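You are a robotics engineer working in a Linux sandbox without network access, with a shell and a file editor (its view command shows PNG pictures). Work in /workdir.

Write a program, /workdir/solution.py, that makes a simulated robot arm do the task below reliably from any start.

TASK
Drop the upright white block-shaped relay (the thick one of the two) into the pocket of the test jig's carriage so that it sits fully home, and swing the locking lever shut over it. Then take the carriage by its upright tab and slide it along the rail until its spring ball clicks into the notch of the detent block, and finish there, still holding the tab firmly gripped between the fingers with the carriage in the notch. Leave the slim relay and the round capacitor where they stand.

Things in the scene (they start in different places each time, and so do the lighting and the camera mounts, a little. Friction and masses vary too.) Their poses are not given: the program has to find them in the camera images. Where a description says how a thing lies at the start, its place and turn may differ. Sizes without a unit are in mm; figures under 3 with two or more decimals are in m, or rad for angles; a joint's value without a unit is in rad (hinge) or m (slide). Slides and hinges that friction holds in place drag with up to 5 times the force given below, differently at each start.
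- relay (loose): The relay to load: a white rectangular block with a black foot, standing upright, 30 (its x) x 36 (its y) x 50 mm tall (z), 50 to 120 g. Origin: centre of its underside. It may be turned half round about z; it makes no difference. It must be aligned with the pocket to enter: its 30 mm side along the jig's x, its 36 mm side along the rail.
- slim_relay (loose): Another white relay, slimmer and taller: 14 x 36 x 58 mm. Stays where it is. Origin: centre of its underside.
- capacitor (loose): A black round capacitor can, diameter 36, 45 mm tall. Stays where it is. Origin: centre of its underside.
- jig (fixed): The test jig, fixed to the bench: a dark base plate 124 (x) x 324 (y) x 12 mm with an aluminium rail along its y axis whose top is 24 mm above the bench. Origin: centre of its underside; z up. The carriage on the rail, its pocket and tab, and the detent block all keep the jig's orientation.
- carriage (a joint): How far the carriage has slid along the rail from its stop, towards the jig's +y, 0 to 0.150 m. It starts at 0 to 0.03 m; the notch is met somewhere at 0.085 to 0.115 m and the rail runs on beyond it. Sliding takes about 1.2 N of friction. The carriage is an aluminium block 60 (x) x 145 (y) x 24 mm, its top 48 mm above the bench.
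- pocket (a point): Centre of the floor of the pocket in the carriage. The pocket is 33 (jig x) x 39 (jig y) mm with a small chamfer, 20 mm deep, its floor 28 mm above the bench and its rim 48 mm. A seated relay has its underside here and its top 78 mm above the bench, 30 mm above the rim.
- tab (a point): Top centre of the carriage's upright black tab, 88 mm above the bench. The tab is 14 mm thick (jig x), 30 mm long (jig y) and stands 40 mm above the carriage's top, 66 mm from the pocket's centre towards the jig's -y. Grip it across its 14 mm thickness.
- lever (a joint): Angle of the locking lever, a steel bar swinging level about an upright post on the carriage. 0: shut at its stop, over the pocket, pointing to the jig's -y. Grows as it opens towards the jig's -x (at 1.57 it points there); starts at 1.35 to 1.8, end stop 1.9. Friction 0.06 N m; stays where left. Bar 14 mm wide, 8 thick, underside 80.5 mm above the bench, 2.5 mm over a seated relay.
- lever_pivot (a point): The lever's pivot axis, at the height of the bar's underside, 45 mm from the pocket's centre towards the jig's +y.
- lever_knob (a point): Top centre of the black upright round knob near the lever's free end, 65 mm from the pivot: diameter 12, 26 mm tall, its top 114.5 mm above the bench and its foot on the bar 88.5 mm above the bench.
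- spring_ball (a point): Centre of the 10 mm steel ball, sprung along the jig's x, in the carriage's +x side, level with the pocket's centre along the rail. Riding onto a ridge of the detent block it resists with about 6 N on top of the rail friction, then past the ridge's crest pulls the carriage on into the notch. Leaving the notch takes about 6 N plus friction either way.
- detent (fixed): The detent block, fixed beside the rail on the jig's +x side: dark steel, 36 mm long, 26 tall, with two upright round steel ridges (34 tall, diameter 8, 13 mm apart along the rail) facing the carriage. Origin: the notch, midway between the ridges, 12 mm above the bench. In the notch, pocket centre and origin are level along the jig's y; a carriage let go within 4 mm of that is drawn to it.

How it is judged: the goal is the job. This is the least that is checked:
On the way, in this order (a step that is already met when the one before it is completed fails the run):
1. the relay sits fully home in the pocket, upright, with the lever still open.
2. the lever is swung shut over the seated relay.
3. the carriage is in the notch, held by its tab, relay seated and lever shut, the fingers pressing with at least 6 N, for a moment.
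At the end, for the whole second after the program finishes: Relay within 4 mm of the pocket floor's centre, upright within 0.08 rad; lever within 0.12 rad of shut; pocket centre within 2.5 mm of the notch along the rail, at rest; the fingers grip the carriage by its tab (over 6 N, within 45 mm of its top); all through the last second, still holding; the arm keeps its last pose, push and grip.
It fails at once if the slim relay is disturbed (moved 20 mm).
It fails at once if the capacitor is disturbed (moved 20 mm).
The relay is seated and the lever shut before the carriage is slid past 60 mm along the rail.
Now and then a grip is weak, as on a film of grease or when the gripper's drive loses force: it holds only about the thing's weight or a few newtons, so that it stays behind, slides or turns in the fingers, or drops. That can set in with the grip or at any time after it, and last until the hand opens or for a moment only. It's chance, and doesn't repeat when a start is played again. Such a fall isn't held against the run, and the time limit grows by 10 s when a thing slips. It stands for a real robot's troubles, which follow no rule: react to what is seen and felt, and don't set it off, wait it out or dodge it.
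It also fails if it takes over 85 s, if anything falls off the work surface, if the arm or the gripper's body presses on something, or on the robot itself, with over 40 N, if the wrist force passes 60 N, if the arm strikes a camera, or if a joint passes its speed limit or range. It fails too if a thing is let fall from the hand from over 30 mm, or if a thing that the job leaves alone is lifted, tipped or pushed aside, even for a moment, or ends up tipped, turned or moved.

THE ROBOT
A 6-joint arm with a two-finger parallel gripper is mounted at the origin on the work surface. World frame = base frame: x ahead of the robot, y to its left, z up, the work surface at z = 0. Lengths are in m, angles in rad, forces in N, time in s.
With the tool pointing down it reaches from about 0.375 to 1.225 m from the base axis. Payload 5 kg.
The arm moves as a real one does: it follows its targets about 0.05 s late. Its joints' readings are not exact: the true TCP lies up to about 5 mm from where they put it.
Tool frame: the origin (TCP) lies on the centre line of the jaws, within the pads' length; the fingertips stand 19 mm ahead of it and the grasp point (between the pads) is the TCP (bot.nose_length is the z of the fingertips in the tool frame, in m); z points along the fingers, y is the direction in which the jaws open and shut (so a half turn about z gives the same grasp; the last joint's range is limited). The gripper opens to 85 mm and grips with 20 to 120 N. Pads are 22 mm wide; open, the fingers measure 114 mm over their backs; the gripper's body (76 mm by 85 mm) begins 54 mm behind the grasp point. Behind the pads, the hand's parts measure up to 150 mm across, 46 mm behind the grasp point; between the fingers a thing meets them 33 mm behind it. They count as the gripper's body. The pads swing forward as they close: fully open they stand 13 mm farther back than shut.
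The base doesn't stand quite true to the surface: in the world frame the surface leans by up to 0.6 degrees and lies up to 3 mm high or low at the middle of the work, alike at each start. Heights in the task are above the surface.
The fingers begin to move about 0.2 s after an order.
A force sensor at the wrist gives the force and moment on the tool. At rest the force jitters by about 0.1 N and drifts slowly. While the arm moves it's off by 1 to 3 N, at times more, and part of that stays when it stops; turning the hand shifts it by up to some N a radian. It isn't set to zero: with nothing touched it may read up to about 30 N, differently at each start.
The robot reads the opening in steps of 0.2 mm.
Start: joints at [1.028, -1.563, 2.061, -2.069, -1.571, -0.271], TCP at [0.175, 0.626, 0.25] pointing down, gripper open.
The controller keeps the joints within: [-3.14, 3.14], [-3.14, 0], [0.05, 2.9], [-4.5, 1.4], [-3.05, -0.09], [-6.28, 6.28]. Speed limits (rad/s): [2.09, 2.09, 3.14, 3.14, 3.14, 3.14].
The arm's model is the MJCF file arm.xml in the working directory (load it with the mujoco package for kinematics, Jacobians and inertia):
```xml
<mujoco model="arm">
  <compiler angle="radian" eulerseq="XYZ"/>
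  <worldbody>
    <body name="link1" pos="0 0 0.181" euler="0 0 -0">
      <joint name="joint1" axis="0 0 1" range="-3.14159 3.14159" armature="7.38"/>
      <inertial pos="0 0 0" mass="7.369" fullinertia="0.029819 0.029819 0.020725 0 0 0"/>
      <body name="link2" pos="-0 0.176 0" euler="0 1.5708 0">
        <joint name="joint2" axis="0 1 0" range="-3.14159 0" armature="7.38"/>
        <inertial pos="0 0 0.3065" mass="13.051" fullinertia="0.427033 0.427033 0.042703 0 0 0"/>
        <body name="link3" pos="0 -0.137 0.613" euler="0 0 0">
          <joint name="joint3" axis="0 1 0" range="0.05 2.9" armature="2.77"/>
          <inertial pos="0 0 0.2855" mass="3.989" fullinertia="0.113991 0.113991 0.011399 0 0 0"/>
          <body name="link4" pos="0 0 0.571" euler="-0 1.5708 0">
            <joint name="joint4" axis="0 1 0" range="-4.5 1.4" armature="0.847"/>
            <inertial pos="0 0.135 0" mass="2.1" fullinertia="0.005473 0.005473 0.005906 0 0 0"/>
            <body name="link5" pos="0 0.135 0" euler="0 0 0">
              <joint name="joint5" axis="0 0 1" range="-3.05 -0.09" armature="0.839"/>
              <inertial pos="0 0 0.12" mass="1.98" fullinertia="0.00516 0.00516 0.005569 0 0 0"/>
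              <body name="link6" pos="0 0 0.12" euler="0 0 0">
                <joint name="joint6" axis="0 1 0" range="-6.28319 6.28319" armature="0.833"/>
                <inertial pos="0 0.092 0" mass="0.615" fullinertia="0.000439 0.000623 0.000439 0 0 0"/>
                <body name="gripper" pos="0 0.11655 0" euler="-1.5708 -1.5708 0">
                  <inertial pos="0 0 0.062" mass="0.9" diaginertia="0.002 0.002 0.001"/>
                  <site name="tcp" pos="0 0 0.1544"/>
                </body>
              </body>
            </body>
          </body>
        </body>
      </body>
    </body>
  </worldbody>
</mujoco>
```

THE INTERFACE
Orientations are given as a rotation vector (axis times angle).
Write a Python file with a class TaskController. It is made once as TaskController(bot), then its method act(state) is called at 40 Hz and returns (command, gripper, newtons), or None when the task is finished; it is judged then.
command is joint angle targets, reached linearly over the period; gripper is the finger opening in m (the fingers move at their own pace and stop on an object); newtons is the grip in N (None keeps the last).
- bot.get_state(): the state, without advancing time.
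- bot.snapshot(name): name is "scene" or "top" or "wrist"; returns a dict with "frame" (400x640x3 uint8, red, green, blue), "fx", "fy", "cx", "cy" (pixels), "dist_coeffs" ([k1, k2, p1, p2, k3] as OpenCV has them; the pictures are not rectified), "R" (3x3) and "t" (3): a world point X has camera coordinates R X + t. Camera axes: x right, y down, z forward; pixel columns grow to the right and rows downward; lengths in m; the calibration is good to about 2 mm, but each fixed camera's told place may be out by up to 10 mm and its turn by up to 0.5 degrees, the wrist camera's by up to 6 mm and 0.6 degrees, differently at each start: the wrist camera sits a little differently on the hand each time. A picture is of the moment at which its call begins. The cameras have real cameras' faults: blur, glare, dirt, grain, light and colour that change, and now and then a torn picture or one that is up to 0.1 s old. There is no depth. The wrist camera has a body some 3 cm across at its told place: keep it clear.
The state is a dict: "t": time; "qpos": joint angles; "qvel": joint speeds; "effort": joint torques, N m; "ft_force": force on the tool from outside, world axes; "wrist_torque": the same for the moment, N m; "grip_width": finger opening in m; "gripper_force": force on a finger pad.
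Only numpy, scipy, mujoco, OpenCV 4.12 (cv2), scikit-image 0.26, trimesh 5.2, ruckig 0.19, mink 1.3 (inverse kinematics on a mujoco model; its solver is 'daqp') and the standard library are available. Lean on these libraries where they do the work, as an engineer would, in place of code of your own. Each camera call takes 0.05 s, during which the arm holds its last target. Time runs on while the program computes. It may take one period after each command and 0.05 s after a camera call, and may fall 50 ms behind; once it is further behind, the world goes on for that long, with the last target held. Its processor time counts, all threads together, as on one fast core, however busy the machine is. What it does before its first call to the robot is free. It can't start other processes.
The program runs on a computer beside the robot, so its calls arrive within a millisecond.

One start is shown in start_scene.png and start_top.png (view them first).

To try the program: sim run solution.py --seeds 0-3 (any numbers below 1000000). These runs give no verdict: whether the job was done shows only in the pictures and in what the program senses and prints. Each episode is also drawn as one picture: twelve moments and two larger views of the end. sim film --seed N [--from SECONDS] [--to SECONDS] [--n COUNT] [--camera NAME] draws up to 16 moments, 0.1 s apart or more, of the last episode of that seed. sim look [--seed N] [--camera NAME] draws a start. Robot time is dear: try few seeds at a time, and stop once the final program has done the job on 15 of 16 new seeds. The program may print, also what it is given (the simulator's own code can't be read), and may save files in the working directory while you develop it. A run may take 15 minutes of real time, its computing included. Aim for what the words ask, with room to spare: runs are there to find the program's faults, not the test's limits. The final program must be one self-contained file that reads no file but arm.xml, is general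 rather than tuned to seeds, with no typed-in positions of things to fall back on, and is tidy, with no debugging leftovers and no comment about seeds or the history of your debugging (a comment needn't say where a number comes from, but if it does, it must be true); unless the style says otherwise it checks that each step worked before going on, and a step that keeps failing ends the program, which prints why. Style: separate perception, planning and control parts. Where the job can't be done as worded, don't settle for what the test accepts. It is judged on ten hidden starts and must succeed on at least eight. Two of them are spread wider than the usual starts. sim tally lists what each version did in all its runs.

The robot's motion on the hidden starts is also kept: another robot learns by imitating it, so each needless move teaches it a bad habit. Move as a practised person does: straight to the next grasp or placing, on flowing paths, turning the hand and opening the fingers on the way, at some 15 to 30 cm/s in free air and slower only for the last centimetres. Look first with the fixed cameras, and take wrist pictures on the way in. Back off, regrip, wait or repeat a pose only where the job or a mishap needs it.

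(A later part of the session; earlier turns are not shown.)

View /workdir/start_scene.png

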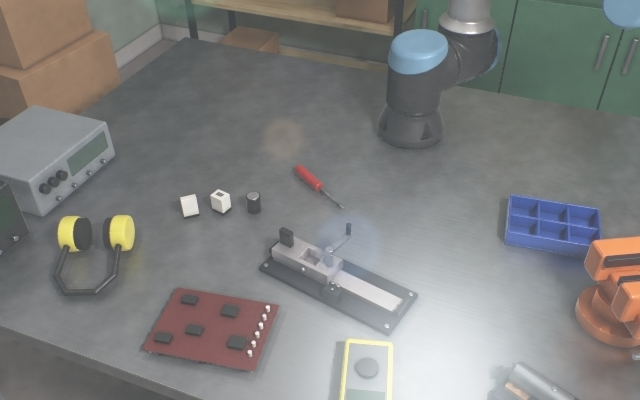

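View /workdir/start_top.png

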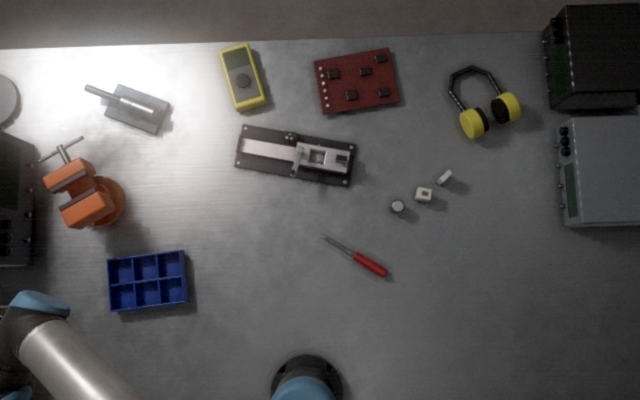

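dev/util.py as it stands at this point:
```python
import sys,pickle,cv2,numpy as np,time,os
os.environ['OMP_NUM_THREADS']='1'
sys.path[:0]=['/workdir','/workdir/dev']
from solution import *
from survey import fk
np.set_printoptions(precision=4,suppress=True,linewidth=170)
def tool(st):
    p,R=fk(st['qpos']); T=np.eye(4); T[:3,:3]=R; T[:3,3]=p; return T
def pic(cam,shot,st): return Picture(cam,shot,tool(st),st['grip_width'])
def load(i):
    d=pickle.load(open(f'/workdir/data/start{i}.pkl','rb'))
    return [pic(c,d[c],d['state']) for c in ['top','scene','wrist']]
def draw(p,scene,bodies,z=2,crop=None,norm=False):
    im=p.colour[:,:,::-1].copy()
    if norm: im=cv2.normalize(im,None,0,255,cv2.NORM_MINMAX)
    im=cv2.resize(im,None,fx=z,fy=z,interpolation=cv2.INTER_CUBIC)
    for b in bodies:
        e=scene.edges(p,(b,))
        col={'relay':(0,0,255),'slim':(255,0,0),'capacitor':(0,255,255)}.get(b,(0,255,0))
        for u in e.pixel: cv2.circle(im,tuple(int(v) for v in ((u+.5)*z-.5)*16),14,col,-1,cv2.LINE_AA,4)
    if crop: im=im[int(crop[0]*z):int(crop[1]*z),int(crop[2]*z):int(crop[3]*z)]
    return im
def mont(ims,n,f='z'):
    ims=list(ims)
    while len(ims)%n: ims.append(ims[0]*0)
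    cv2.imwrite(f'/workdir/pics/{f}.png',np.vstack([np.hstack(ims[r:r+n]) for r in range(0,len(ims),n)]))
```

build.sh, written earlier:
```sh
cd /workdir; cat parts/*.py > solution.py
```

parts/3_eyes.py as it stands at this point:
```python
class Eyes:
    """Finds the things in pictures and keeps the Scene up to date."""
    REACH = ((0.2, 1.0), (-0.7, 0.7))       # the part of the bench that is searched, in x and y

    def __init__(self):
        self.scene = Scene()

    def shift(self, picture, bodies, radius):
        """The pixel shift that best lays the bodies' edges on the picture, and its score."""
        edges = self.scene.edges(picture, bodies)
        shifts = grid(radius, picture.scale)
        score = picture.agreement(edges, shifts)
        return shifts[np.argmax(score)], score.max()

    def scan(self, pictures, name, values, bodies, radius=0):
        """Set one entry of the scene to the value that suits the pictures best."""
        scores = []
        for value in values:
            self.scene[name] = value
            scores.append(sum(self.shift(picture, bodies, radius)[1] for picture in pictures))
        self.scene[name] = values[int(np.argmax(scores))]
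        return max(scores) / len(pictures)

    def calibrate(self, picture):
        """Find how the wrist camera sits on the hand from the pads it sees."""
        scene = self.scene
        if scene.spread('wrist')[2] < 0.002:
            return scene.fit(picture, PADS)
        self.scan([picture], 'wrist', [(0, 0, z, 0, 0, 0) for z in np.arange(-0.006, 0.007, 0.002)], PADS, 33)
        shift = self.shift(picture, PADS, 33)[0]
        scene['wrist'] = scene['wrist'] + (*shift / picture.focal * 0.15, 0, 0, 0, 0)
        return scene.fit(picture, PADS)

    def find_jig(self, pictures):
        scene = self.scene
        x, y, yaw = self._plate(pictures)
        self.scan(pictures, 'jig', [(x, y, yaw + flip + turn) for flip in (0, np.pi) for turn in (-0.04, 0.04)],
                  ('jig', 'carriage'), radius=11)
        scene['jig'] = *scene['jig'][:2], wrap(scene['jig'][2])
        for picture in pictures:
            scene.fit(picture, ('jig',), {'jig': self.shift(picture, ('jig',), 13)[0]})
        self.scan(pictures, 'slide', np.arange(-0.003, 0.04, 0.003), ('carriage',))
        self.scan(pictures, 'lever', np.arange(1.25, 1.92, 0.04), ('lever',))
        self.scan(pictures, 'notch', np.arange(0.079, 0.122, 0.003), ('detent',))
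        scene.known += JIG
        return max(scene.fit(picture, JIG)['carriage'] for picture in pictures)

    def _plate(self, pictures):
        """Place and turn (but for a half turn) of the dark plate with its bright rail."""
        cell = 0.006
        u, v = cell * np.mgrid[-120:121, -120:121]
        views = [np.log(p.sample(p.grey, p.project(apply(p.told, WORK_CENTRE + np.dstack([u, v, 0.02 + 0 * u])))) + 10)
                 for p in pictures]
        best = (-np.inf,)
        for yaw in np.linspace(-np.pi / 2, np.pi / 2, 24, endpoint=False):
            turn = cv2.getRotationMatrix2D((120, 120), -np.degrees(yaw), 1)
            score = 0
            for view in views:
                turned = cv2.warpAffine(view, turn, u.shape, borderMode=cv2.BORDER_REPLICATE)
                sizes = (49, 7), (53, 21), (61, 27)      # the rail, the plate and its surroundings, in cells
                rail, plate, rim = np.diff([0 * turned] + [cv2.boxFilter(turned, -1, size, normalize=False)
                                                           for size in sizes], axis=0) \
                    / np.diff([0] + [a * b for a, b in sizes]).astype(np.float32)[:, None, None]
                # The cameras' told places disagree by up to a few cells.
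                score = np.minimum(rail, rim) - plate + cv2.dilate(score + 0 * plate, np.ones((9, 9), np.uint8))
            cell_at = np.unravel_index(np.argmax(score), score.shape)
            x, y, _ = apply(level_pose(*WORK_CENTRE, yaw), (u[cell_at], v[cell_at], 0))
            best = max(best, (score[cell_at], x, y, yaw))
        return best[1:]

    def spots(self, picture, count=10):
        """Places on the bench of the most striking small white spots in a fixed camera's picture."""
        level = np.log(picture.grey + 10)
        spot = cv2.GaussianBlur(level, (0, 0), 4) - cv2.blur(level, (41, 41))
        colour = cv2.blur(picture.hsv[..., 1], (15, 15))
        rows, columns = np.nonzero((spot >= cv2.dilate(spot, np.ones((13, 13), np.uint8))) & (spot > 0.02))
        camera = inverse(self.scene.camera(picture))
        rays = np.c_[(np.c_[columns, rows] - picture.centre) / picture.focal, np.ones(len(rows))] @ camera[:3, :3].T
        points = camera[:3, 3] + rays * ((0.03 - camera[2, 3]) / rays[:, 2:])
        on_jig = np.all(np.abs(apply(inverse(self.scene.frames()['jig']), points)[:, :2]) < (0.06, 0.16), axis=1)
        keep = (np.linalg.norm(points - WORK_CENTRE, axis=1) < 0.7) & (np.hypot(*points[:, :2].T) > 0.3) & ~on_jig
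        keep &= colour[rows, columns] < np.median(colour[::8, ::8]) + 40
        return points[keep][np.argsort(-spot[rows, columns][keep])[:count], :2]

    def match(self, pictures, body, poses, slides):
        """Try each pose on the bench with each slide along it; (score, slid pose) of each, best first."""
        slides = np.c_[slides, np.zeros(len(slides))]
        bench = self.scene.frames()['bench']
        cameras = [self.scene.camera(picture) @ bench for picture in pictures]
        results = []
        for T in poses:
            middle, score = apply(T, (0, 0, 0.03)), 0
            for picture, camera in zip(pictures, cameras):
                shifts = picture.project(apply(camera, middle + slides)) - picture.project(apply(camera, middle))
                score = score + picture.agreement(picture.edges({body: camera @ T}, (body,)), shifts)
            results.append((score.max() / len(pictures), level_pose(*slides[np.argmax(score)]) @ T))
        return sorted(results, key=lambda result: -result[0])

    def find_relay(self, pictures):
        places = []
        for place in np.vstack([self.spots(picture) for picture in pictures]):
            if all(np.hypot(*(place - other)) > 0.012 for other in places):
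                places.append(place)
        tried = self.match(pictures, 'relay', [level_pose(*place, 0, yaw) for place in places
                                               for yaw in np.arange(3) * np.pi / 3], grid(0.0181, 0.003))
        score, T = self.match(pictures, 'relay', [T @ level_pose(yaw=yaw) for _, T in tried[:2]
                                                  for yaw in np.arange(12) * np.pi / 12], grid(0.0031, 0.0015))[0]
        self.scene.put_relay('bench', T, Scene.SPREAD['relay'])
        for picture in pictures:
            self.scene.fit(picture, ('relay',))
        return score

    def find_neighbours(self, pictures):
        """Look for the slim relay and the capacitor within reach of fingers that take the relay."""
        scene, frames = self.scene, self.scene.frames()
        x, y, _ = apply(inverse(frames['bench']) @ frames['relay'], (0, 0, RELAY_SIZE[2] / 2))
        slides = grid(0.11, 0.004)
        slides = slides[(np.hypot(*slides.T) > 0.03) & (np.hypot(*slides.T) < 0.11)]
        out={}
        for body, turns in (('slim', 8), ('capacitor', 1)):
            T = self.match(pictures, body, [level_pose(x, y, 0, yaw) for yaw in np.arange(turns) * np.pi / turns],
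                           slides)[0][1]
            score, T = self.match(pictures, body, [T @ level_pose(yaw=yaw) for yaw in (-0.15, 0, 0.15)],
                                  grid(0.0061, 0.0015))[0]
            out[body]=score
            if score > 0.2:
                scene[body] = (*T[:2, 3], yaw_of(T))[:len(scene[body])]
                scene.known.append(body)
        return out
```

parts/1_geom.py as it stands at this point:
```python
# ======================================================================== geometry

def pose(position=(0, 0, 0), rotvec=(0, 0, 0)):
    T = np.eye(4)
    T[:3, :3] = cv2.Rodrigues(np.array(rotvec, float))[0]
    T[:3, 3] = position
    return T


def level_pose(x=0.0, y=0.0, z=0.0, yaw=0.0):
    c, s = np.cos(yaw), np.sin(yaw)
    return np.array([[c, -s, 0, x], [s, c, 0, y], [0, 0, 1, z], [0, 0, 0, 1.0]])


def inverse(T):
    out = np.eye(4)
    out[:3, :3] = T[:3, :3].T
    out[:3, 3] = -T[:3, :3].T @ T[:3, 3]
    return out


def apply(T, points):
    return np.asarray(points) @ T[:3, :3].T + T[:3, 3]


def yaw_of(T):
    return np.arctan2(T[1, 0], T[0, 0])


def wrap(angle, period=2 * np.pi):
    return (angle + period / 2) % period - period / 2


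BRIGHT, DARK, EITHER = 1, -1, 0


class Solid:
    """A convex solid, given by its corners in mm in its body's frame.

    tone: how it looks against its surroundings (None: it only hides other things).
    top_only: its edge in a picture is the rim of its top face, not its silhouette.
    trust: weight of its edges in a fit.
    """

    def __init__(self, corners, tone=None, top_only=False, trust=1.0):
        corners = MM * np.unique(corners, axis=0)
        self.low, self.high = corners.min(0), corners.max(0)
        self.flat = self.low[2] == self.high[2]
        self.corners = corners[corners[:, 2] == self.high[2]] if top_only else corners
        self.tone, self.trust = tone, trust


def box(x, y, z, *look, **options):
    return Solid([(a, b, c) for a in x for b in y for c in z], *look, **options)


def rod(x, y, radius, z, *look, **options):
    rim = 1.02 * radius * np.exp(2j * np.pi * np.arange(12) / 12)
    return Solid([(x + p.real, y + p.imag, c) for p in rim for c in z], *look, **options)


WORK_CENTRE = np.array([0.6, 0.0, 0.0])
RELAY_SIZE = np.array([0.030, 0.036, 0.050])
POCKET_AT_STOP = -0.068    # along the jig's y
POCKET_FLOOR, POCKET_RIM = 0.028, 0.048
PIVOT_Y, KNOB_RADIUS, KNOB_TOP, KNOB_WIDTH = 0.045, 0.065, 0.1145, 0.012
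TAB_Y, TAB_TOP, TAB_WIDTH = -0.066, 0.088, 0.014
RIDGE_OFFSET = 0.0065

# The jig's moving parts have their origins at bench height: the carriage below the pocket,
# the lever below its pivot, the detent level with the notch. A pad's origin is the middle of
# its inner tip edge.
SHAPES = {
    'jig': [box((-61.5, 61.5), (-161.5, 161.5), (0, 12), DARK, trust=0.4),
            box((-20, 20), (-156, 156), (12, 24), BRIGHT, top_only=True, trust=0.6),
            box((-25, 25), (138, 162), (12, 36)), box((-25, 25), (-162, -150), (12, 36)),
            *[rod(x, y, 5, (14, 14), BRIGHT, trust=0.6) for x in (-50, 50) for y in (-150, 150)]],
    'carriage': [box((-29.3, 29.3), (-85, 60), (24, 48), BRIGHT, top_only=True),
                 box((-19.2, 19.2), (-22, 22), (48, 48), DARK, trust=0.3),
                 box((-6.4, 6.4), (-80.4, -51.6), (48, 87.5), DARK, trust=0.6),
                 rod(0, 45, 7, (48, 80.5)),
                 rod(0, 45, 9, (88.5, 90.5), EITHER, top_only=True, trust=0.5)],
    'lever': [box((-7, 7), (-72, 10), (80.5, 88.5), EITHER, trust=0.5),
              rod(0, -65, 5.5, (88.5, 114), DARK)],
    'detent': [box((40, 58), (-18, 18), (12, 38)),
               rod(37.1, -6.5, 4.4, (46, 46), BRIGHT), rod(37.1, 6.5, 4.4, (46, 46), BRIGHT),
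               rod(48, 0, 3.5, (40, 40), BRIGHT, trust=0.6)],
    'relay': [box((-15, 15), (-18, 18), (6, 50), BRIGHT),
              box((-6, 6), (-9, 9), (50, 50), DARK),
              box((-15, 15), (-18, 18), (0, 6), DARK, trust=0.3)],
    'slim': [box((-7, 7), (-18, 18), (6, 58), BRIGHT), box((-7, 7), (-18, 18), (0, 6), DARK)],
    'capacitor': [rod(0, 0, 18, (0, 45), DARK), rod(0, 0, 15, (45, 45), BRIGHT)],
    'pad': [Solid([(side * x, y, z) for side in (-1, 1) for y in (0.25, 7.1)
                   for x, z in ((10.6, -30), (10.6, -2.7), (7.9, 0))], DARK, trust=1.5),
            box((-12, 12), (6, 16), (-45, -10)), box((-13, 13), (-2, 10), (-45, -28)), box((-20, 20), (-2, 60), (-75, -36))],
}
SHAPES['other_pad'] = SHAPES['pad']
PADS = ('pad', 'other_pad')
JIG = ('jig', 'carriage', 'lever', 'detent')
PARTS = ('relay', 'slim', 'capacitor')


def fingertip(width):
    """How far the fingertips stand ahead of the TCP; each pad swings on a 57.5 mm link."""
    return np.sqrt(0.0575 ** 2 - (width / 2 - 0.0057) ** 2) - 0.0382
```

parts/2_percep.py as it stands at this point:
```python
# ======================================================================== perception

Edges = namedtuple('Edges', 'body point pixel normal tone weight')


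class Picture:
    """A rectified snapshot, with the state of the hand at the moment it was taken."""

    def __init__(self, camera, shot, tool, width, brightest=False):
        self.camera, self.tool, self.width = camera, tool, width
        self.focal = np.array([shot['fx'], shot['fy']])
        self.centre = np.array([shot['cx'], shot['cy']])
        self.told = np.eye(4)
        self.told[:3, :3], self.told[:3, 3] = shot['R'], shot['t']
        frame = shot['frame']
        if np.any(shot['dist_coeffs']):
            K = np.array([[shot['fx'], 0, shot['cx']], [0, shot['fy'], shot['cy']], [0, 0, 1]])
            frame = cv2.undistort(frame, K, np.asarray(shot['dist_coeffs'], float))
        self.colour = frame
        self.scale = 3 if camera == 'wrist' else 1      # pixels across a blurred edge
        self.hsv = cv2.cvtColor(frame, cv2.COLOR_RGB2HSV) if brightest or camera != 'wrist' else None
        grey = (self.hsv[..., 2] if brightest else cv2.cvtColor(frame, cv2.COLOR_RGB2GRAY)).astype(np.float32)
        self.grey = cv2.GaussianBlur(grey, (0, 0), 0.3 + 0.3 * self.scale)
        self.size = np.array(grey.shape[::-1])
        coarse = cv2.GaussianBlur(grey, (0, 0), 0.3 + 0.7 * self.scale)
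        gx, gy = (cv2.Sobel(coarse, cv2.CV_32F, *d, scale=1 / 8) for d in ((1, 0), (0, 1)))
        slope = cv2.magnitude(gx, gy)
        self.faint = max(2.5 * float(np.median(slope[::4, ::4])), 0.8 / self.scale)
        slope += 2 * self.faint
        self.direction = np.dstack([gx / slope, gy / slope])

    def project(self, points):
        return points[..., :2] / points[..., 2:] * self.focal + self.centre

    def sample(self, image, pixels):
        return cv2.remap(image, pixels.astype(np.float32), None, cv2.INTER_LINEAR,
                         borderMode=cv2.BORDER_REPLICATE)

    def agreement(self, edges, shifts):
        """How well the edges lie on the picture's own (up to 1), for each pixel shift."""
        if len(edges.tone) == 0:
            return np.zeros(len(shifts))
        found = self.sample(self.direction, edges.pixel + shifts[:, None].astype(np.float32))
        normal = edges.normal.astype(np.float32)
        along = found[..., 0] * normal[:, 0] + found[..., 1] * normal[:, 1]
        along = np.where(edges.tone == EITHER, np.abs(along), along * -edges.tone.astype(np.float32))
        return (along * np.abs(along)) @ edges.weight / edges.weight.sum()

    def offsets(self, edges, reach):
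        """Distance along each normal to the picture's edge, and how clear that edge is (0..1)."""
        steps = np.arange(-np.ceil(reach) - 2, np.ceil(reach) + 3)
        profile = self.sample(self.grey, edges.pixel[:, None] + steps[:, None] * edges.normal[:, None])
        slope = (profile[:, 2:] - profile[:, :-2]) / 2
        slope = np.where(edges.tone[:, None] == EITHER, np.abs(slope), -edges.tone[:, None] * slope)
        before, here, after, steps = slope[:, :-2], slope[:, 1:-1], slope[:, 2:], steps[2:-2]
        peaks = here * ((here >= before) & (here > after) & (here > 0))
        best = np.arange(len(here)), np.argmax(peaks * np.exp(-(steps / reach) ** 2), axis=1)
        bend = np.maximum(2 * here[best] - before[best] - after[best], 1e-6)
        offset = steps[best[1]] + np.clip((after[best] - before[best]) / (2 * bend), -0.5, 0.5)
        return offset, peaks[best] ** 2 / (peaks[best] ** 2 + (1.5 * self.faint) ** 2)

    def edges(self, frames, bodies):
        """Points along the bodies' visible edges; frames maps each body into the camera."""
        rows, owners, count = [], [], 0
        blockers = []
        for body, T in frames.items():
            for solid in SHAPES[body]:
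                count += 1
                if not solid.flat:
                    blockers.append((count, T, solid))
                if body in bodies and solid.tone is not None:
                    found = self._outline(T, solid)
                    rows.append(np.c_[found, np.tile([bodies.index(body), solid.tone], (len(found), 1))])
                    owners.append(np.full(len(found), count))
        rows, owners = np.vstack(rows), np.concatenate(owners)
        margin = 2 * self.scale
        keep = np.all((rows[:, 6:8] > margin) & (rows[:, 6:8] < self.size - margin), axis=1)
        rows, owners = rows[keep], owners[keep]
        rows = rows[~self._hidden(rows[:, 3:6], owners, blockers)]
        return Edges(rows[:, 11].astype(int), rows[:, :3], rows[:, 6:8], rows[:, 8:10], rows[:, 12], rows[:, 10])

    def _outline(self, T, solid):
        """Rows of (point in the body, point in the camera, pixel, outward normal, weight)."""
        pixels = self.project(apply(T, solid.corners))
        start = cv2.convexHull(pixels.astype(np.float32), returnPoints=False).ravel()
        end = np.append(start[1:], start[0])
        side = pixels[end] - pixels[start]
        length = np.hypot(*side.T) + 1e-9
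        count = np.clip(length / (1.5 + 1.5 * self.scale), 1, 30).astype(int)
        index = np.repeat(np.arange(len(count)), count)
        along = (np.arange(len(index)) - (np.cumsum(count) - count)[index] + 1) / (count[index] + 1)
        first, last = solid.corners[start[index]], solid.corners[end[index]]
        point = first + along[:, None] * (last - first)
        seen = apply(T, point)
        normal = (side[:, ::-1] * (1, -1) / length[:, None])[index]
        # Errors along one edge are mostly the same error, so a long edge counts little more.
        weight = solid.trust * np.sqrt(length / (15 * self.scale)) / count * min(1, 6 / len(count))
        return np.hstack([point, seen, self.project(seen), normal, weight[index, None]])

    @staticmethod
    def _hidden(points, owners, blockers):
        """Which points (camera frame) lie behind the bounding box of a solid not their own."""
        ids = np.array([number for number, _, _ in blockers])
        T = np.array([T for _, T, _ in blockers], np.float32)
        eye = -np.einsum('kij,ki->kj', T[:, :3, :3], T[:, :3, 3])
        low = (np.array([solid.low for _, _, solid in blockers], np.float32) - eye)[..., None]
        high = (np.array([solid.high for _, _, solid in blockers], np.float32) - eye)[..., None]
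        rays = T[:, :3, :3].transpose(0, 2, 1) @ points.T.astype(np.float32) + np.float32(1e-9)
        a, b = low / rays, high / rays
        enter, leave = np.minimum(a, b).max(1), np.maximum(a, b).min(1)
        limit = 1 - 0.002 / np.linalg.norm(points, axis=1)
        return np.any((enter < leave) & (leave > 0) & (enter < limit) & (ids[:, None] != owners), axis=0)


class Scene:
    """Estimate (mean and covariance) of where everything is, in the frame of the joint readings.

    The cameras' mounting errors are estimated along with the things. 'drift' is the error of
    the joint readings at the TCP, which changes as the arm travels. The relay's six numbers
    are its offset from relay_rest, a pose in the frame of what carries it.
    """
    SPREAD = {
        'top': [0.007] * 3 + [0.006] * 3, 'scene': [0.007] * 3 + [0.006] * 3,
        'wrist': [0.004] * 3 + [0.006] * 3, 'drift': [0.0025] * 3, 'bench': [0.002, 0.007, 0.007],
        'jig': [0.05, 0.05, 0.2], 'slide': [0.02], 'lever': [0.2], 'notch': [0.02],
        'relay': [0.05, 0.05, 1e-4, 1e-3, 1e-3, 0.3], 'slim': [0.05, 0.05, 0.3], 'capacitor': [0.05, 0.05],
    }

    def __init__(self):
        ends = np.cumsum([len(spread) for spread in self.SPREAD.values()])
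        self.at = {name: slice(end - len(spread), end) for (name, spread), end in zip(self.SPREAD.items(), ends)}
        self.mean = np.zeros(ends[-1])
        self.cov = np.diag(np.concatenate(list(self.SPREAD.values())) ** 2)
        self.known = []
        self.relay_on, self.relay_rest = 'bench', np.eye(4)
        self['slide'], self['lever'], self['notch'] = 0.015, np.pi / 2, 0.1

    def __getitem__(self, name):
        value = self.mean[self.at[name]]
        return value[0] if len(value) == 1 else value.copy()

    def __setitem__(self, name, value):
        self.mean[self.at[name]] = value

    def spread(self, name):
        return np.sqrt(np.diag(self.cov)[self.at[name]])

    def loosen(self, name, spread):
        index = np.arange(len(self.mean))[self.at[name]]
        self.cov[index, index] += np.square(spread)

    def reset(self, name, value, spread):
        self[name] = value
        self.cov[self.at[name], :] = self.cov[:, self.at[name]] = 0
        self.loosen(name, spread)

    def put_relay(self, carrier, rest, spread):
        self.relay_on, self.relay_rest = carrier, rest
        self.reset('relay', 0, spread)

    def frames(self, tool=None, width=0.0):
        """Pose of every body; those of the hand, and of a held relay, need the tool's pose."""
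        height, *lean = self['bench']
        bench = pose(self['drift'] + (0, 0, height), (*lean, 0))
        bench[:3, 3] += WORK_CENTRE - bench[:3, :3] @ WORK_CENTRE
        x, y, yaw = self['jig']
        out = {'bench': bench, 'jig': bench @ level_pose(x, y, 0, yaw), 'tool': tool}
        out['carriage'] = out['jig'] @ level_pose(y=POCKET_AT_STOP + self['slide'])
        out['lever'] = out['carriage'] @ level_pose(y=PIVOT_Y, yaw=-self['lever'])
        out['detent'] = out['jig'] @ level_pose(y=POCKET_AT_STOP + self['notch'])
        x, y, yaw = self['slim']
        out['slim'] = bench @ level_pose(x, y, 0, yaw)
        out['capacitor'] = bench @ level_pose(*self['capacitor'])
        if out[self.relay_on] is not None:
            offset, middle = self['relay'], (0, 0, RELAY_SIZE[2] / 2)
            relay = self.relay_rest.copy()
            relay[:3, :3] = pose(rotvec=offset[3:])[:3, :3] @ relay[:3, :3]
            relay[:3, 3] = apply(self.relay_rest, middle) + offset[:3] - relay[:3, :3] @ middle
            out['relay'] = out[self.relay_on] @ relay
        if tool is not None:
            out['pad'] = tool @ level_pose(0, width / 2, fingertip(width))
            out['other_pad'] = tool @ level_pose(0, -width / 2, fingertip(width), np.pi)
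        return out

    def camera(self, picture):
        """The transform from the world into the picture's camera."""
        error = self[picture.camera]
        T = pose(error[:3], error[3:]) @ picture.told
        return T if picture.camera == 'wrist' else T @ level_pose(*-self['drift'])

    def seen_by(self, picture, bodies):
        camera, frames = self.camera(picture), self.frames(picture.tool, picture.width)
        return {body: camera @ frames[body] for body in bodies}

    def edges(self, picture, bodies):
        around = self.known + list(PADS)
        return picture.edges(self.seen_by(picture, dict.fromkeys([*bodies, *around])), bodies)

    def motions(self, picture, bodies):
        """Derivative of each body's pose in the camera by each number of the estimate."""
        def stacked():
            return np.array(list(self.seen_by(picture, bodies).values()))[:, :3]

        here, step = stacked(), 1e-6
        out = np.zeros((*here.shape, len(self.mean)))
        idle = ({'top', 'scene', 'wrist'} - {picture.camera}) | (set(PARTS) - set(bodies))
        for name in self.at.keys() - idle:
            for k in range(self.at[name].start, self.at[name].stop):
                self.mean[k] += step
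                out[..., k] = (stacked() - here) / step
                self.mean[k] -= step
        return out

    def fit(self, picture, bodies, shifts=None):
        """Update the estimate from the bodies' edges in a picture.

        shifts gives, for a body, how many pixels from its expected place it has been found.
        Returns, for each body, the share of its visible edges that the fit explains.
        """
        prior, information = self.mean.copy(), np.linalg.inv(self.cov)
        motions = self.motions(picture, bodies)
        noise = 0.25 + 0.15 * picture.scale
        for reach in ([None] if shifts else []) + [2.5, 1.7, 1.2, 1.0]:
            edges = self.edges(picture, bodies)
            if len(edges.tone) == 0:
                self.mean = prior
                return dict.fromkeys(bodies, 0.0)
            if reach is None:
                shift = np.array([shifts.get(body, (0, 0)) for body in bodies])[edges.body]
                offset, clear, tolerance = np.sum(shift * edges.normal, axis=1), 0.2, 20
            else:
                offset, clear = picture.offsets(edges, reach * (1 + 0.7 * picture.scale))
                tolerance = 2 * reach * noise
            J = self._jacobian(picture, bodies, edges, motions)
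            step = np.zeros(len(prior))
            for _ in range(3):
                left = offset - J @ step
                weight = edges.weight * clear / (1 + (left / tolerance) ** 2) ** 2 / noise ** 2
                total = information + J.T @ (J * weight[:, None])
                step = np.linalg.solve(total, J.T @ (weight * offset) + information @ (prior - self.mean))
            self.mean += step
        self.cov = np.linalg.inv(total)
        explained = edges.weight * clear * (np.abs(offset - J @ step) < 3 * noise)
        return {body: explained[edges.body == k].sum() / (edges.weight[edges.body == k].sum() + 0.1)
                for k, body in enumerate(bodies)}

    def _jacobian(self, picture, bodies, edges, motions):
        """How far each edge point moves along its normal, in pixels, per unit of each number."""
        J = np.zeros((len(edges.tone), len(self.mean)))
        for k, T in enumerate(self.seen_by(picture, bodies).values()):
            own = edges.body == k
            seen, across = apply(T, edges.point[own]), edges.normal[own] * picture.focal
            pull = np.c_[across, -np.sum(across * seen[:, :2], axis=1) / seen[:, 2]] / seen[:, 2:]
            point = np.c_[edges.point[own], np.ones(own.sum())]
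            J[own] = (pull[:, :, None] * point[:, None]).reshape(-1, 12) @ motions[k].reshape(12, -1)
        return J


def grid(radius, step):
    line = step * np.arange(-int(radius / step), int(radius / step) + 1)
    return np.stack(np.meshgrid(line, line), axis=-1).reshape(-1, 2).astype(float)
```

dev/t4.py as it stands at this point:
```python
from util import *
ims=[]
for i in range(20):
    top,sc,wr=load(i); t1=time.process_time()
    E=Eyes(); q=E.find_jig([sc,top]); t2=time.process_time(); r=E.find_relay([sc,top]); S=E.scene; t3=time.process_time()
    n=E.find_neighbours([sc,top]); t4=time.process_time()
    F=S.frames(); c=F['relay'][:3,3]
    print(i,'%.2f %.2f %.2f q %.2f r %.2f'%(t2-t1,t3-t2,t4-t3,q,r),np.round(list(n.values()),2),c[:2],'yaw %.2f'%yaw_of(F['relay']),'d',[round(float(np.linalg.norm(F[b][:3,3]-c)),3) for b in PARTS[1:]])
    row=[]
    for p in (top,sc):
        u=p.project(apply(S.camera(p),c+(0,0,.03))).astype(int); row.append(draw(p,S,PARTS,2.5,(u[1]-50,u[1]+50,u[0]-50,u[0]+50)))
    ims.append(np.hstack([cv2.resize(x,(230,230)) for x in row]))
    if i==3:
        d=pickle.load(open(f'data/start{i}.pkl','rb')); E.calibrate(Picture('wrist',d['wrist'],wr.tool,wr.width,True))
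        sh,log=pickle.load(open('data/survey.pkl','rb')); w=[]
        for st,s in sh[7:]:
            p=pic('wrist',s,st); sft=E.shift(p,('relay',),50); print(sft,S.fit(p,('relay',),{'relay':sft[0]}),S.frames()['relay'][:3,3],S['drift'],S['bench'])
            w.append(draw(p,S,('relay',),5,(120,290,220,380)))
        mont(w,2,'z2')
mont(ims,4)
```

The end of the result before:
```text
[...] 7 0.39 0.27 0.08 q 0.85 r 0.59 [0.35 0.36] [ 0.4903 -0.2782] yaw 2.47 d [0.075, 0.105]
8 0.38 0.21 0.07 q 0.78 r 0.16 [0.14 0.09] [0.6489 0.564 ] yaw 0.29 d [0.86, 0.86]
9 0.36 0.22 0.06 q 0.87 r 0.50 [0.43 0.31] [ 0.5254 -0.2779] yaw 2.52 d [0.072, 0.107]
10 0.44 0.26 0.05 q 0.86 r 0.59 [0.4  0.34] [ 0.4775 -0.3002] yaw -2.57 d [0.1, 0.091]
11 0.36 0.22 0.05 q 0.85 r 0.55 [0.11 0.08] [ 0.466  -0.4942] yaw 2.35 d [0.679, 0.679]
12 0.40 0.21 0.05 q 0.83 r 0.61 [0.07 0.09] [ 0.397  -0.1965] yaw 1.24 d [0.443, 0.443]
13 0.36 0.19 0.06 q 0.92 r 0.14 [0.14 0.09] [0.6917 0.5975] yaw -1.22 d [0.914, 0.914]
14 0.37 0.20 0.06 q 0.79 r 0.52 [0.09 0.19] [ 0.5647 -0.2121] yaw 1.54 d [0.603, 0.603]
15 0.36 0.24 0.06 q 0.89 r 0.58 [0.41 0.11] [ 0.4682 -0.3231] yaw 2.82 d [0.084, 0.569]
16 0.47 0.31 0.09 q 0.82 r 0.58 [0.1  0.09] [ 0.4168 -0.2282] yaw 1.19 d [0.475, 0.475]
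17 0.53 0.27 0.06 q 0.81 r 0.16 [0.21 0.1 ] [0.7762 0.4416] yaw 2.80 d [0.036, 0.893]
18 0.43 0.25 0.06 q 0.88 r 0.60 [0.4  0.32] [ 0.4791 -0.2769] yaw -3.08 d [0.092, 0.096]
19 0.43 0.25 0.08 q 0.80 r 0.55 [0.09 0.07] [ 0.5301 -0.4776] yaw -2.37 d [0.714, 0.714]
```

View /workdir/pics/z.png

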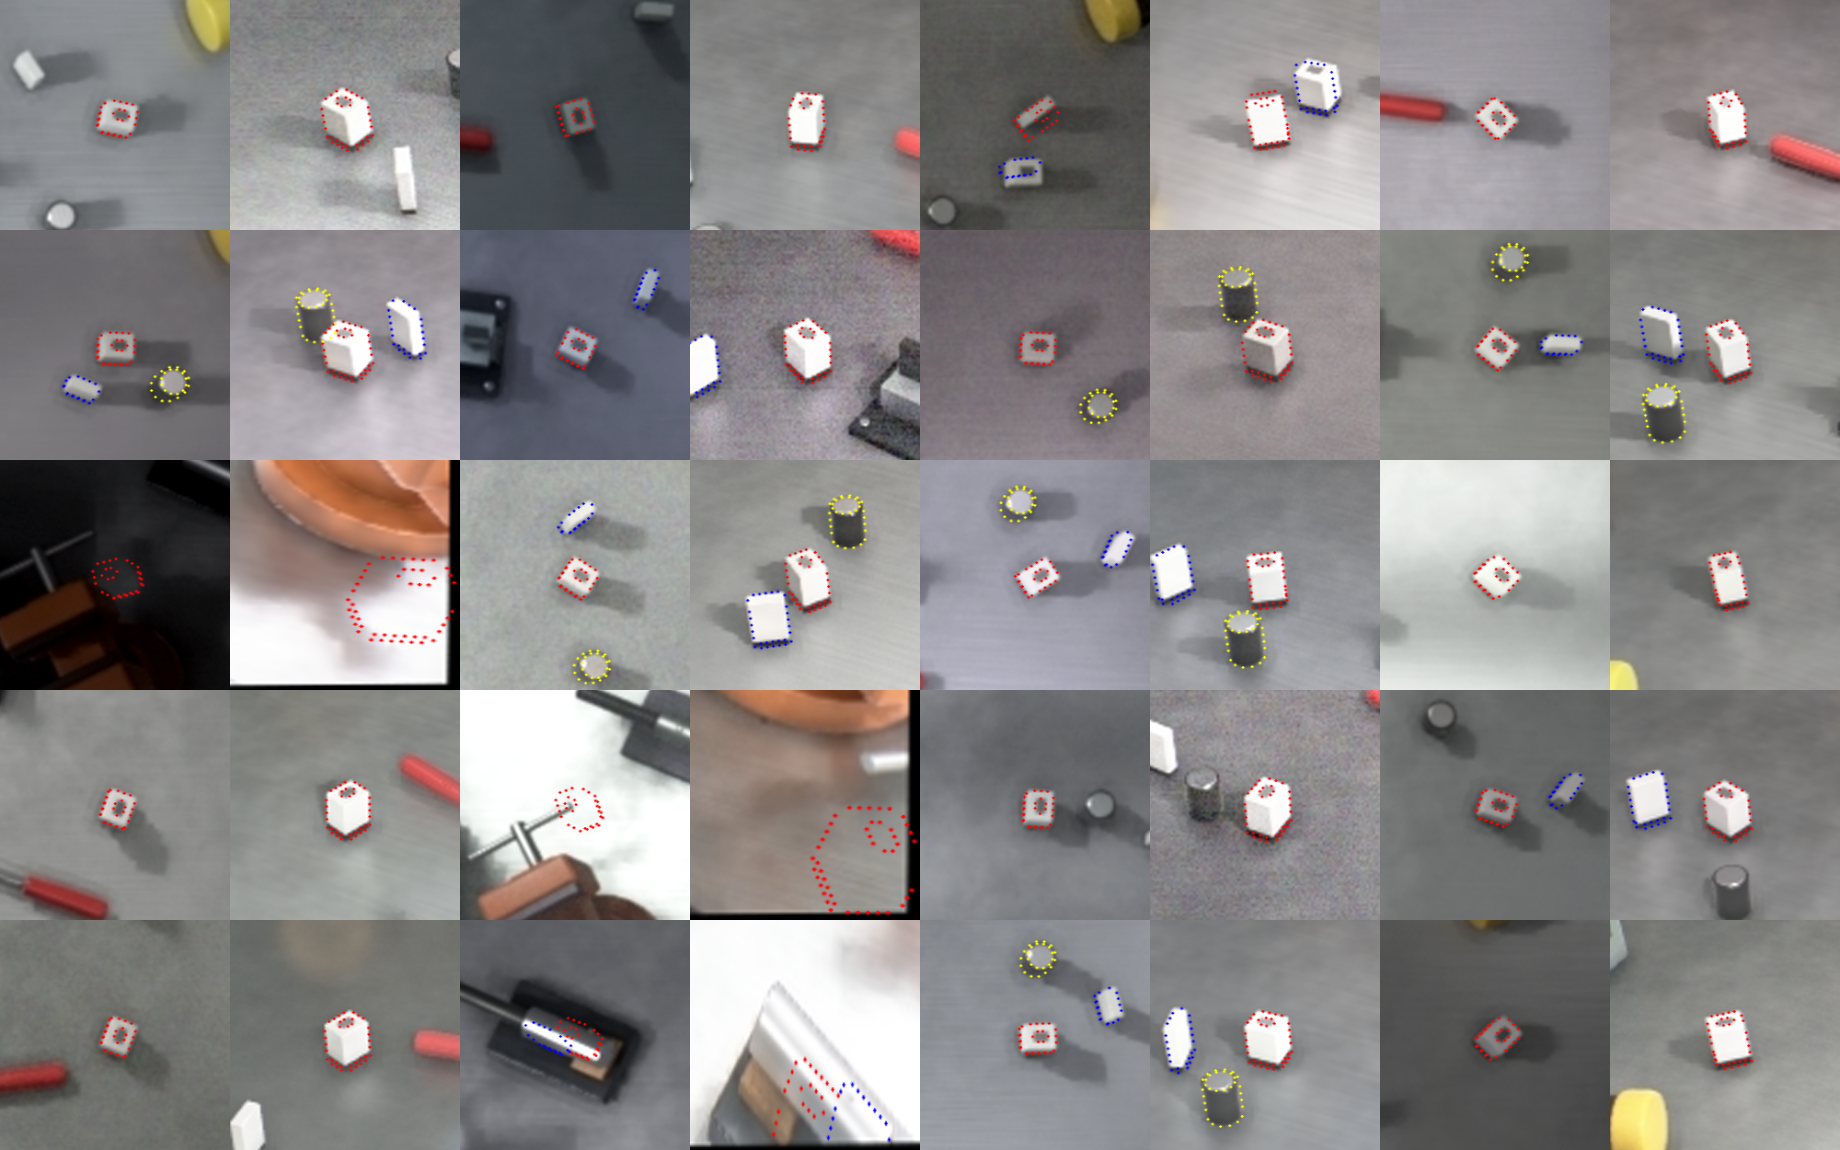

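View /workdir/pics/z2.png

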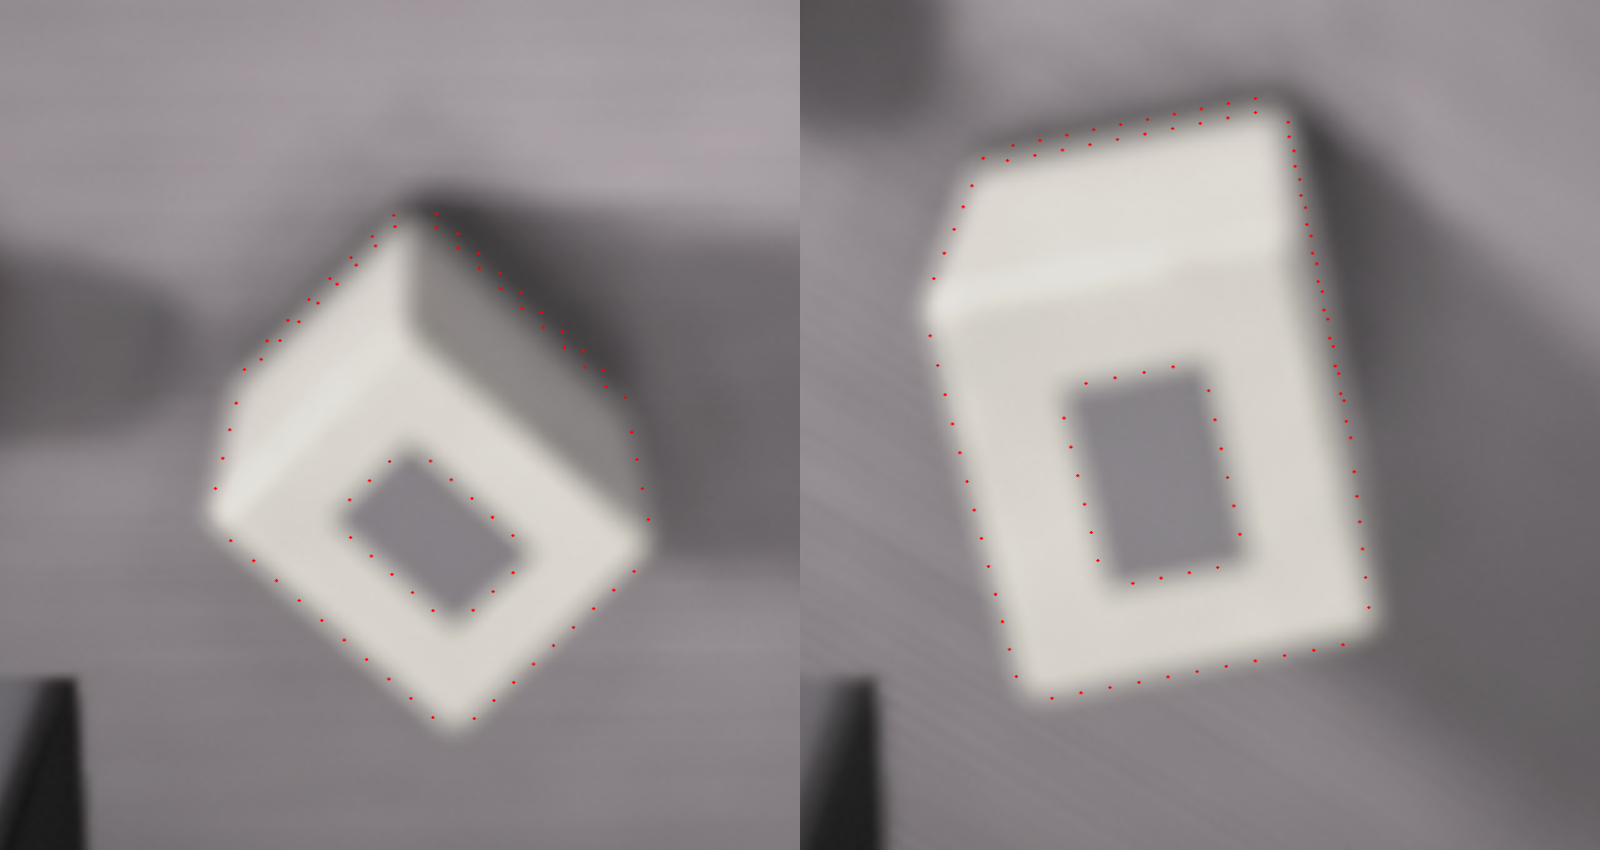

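```bash
cd /workdir; export OMP_NUM_THREADS=1; python - <<'E'
p='parts/3_eyes.py'; s=open(p).read()
a=s.index('    def spots('); b=s.index('    def match(')
s=s[:a]+s[b:]
a=s.index('    def find_relay('); b=s.index('    def find_neighbours(')
s=s[:a]+'''    def find_relay(self, pictures, near, rests=(np.eye(4),), turns=np.arange(3) * np.pi / 3):
        """Search the bench, tile by tile outward from a place, for the relay in one of the given rests."""
        tile = 0.16
        tiles = near[:2] + grid(1.0, tile)
        tiles = tiles[(np.linalg.norm(tiles - WORK_CENTRE[:2], axis=1) < 0.7) & (np.abs(tiles[:, 0] - WORK_CENTRE[0]) < 0.45)]
        best = (0, None)
        for place in sorted(tiles, key=lambda place: np.hypot(*(place - near[:2]))):
            tried = self.match(pictures, 'relay', [level_pose(*place, 0, yaw) @ rest for rest in rests for yaw in turns],
                               grid(tile / 2 + 0.001, 0.004))
            for _, T in [result for result in tried[:2] if result[0] > 0.12]:
                best = max(best, self.match(pictures, 'relay', [turned(T, yaw) for yaw in np.arange(-3, 4) * np.pi / 12],
                                            grid(0.0046, 0.0015))[0], key=lambda result: result[0])
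            if best[0] > 0.42:
                break
        if best[0] > 0.25:
            self.scene.put_relay('bench', best[1], Scene.SPREAD['relay'])
            for picture in pictures:
                self.scene.fit(picture, ('relay',))
        return best[0]

'''+s[b:]
s=s.replace("score > 0.2:","score > 0.16:")
open(p,'w').write(s)
p='parts/1_geom.py'; s=open(p).read()
s=s.replace('''def wrap(''','''def turned(T, yaw):
    """A pose of the relay, turned about the upright through its middle."""
    x, y, _ = apply(T, RELAY_MIDDLE)
    return level_pose(x, y, 0, yaw) @ level_pose(-x, -y) @ T


def wrap(''').replace("POCKET_AT_STOP =","RELAY_MIDDLE = np.array([0.0, 0.0, 0.025])\nPOCKET_AT_STOP =")
open(p,'w').write(s)
p='parts/2_percep.py'; s=open(p).read()
s=s.replace('''        self.hsv = cv2.cvtColor(frame, cv2.COLOR_RGB2HSV) if brightest or camera != 'wrist' else None
        grey = (self.hsv[..., 2] if brightest else cv2.cvtColor(frame, cv2.COLOR_RGB2GRAY)).astype(np.float32)''','''        grey = cv2.cvtColor(frame, cv2.COLOR_RGB2HSV)[..., 2] if brightest else cv2.cvtColor(frame, cv2.COLOR_RGB2GRAY)
        grey = grey.astype(np.float32)''')
a=s.index('        found = self.sample(self.direction'); b=s.index('    def offsets')
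s=s[:a]+'''        pixel, shifts = edges.pixel.astype(np.float32), shifts.astype(np.float32)
        columns, rows = (pixel[:, k, None] + shifts[:, k] for k in (0, 1))
        gx, gy = (cv2.remap(part, columns, rows, cv2.INTER_NEAREST if len(shifts) > 500 else cv2.INTER_LINEAR)
                  for part in self.direction)
        rising = (edges.normal * np.where(edges.tone == BRIGHT, -1, 1)[:, None]).astype(np.float32)
        along = gx * rising[:, :1] + gy * rising[:, 1:]
        along *= np.abs(along)
        along[edges.tone == EITHER] = np.abs(along[edges.tone == EITHER])
        return (edges.weight / edges.weight.sum()).astype(np.float32) @ along

'''+s[b:]
s=s.replace("np.dstack([gx / slope, gy / slope])","gx / slope, gy / slope")
s=s.replace("offset, middle = self['relay'], (0, 0, RELAY_SIZE[2] / 2)","offset = self['relay']").replace("apply(self.relay_rest, middle) + offset[:3] - relay[:3, :3] @ middle","apply(self.relay_rest, RELAY_MIDDLE) + offset[:3] - relay[:3, :3] @ RELAY_MIDDLE")
open(p,'w').write(s)
E
sh dev/build.sh; sed -i "s/E.find_relay(\[sc,top\])/E.find_relay([sc,top],E.scene['jig'])/" dev/t4.py; python dev/t4.py; python - <<'E'
import sys; sys.path.insert(0,'dev')
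from util import *
import cProfile,pstats
top,sc,wr=load(1); E=Eyes()
cProfile.run("E.find_jig([sc,top]); E.find_relay([sc,top],E.scene['jig'])",'/tmp/p'); pstats.Stats('/tmp/p').sort_stats('cumtime').print_stats(18)
E
```

```text
0 0.36 0.26 0.04 q 0.78 r 0.50 [0.1  0.08] [ 0.5758 -0.3516] yaw -0.22 d [0.675, 0.675]
1 0.49 0.51 0.03 q 0.82 r 0.57 [0.14 0.09] [ 0.3618 -0.262 ] yaw 1.82 d [0.447, 0.447]
2 0.43 0.59 0.04 q 0.80 r 0.48 [0.39 0.29] [ 0.4959 -0.3573] yaw 0.03 d [0.076, 0.11]
3 0.47 0.57 0.04 q 0.91 r 0.54 [0.09 0.07] [ 0.3493 -0.2529] yaw 2.37 d [0.431, 0.431]
(array([-18.,   3.]), np.float32(0.5603626)) {'relay': np.float64(0.8810805674942589)} [ 0.3451 -0.2438 -0.0067] [-0.0005  0.0008 -0.003 ] [-0.0017  0.0078 -0.0007]
(array([3., 0.]), np.float32(0.58681744)) {'relay': np.float64(0.9006427386143586)} [ 0.3459 -0.2442 -0.0069] [-0.0004  0.0008 -0.003 ] [-0.0017  0.0086 -0.0002]
4 0.41 0.65 0.04 q 0.78 r 0.51 [0.37 0.25] [ 0.5479 -0.3248] yaw -0.03 d [0.065, 0.076]
5 0.51 0.15 0.05 q 0.85 r 0.51 [0.36 0.11] [ 0.5347 -0.1778] yaw 2.66 d [0.109, 0.563]
6 0.51 0.79 0.07 q 0.66 r 0.46 [0.1  0.31] [ 0.564  -0.2378] yaw -0.04 d [0.612, 0.099]
7 0.51 0.39 0.05 q 0.85 r 0.59 [0.35 0.36] [ 0.4903 -0.2782] yaw 2.47 d [0.075, 0.105]
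8 0.49 0.41 0.04 q 0.78 r 0.51 [0.33 0.1 ] [ 0.4199 -0.26  ] yaw 2.14 d [0.11, 0.494]
9 0.41 0.31 0.04 q 0.87 r 0.51 [0.43 0.31] [ 0.5254 -0.2779] yaw 2.52 d [0.072, 0.107]
10 0.40 0.33 0.07 q 0.86 r 0.59 [0.4  0.34] [ 0.4775 -0.3003] yaw 0.57 d [0.1, 0.091]
11 0.54 0.74 0.06 q 0.85 r 0.55 [0.11 0.08] [ 0.466  -0.4941] yaw 2.35 d [0.679, 0.679]
12 0.50 0.47 0.04 q 0.83 r 0.61 [0.07 0.09] [ 0.397  -0.1965] yaw 1.23 d [0.443, 0.443]
13 0.45 0.59 0.07 q 0.92 r 0.52 [0.07 0.09] [ 0.5871 -0.2159] yaw 1.33 d [0.626, 0.626]
14 0.47 0.46 0.04 q 0.79 r 0.53 [0.09 0.19] [ 0.5647 -0.2121] yaw 1.54 d [0.603, 0.071]
15 0.42 0.65 0.04 q 0.89 r 0.58 [0.41 0.11] [ 0.4682 -0.3231] yaw -0.32 d [0.085, 0.569]
16 0.52 0.29 0.05 q 0.82 r 0.59 [0.08 0.09] [ 0.4167 -0.2282] yaw 1.19 d [0.475, 0.475]
17 0.42 0.62 0.04 q 0.81 r 0.47 [0.34 0.33] [ 0.4867 -0.2948] yaw -0.55 d [0.06, 0.08]
18 0.37 0.97 0.07 q 0.88 r 0.60 [0.4  0.32] [ 0.4791 -0.2769] yaw 0.06 d [0.092, 0.096]
19 0.62 0.65 0.04 q 0.80 r 0.43 [0.31 0.44] [0.6511 0.6425] yaw 0.46 d [0.072, 0.08]
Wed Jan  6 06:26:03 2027    /tmp/p

         261097 function calls in 1.897 seconds

   Ordered by: cumulative time
   List reduced from 191 to 18 due to restriction <18>

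   ncalls  tottime  percall  cumtime  percall filename:lineno(function)
        1    0.000    0.000    1.897    1.897 {built-in method builtins.exec}
        1    0.000    0.000    1.897    1.897 <string>:1(<module>)
        1    0.002    0.002    1.124    1.124 /workdir/solution.py:491(find_relay)
       41    0.033    0.001    1.043    0.025 /workdir/solution.py:477(match)
      488    0.083    0.000    1.035    0.002 /workdir/solution.py:205(edges)
        1    0.000    0.000    0.772    0.772 /workdir/solution.py:440(find_jig)
     1648    0.262    0.000    0.625    0.000 /workdir/solution.py:225(_outline)
      130    0.002    0.000    0.456    0.004 /workdir/solution.py:338(edges)
      104    0.002    0.000    0.392    0.004 /workdir/solution.py:414(shift)
        4    0.001    0.000    0.382    0.095 /workdir/solution.py:421(scan)
       51    0.000    0.000    0.381    0.007 {built-in method builtins.sum}
      153    0.001    0.000    0.380    0.002 /workdir/solution.py:426(<genexpr>)
      462    0.110    0.000    0.294    0.001 /workdir/solution.py:178(agreement)
        6    0.011    0.002    0.267    0.045 /workdir/solution.py:357(fit)
      282    0.005    0.000    0.177    0.001 /workdir/solution.py:334(seen_by)
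        1    0.029    0.029    0.173    0.173 /workdir/solution.py:454(_plate)
      323    0.042    0.000    0.142    0.000 /workdir/solution.py:304(frames)
      488    0.073    0.000    0.139    0.000 /workdir/solution.py:243(_hidden)
```

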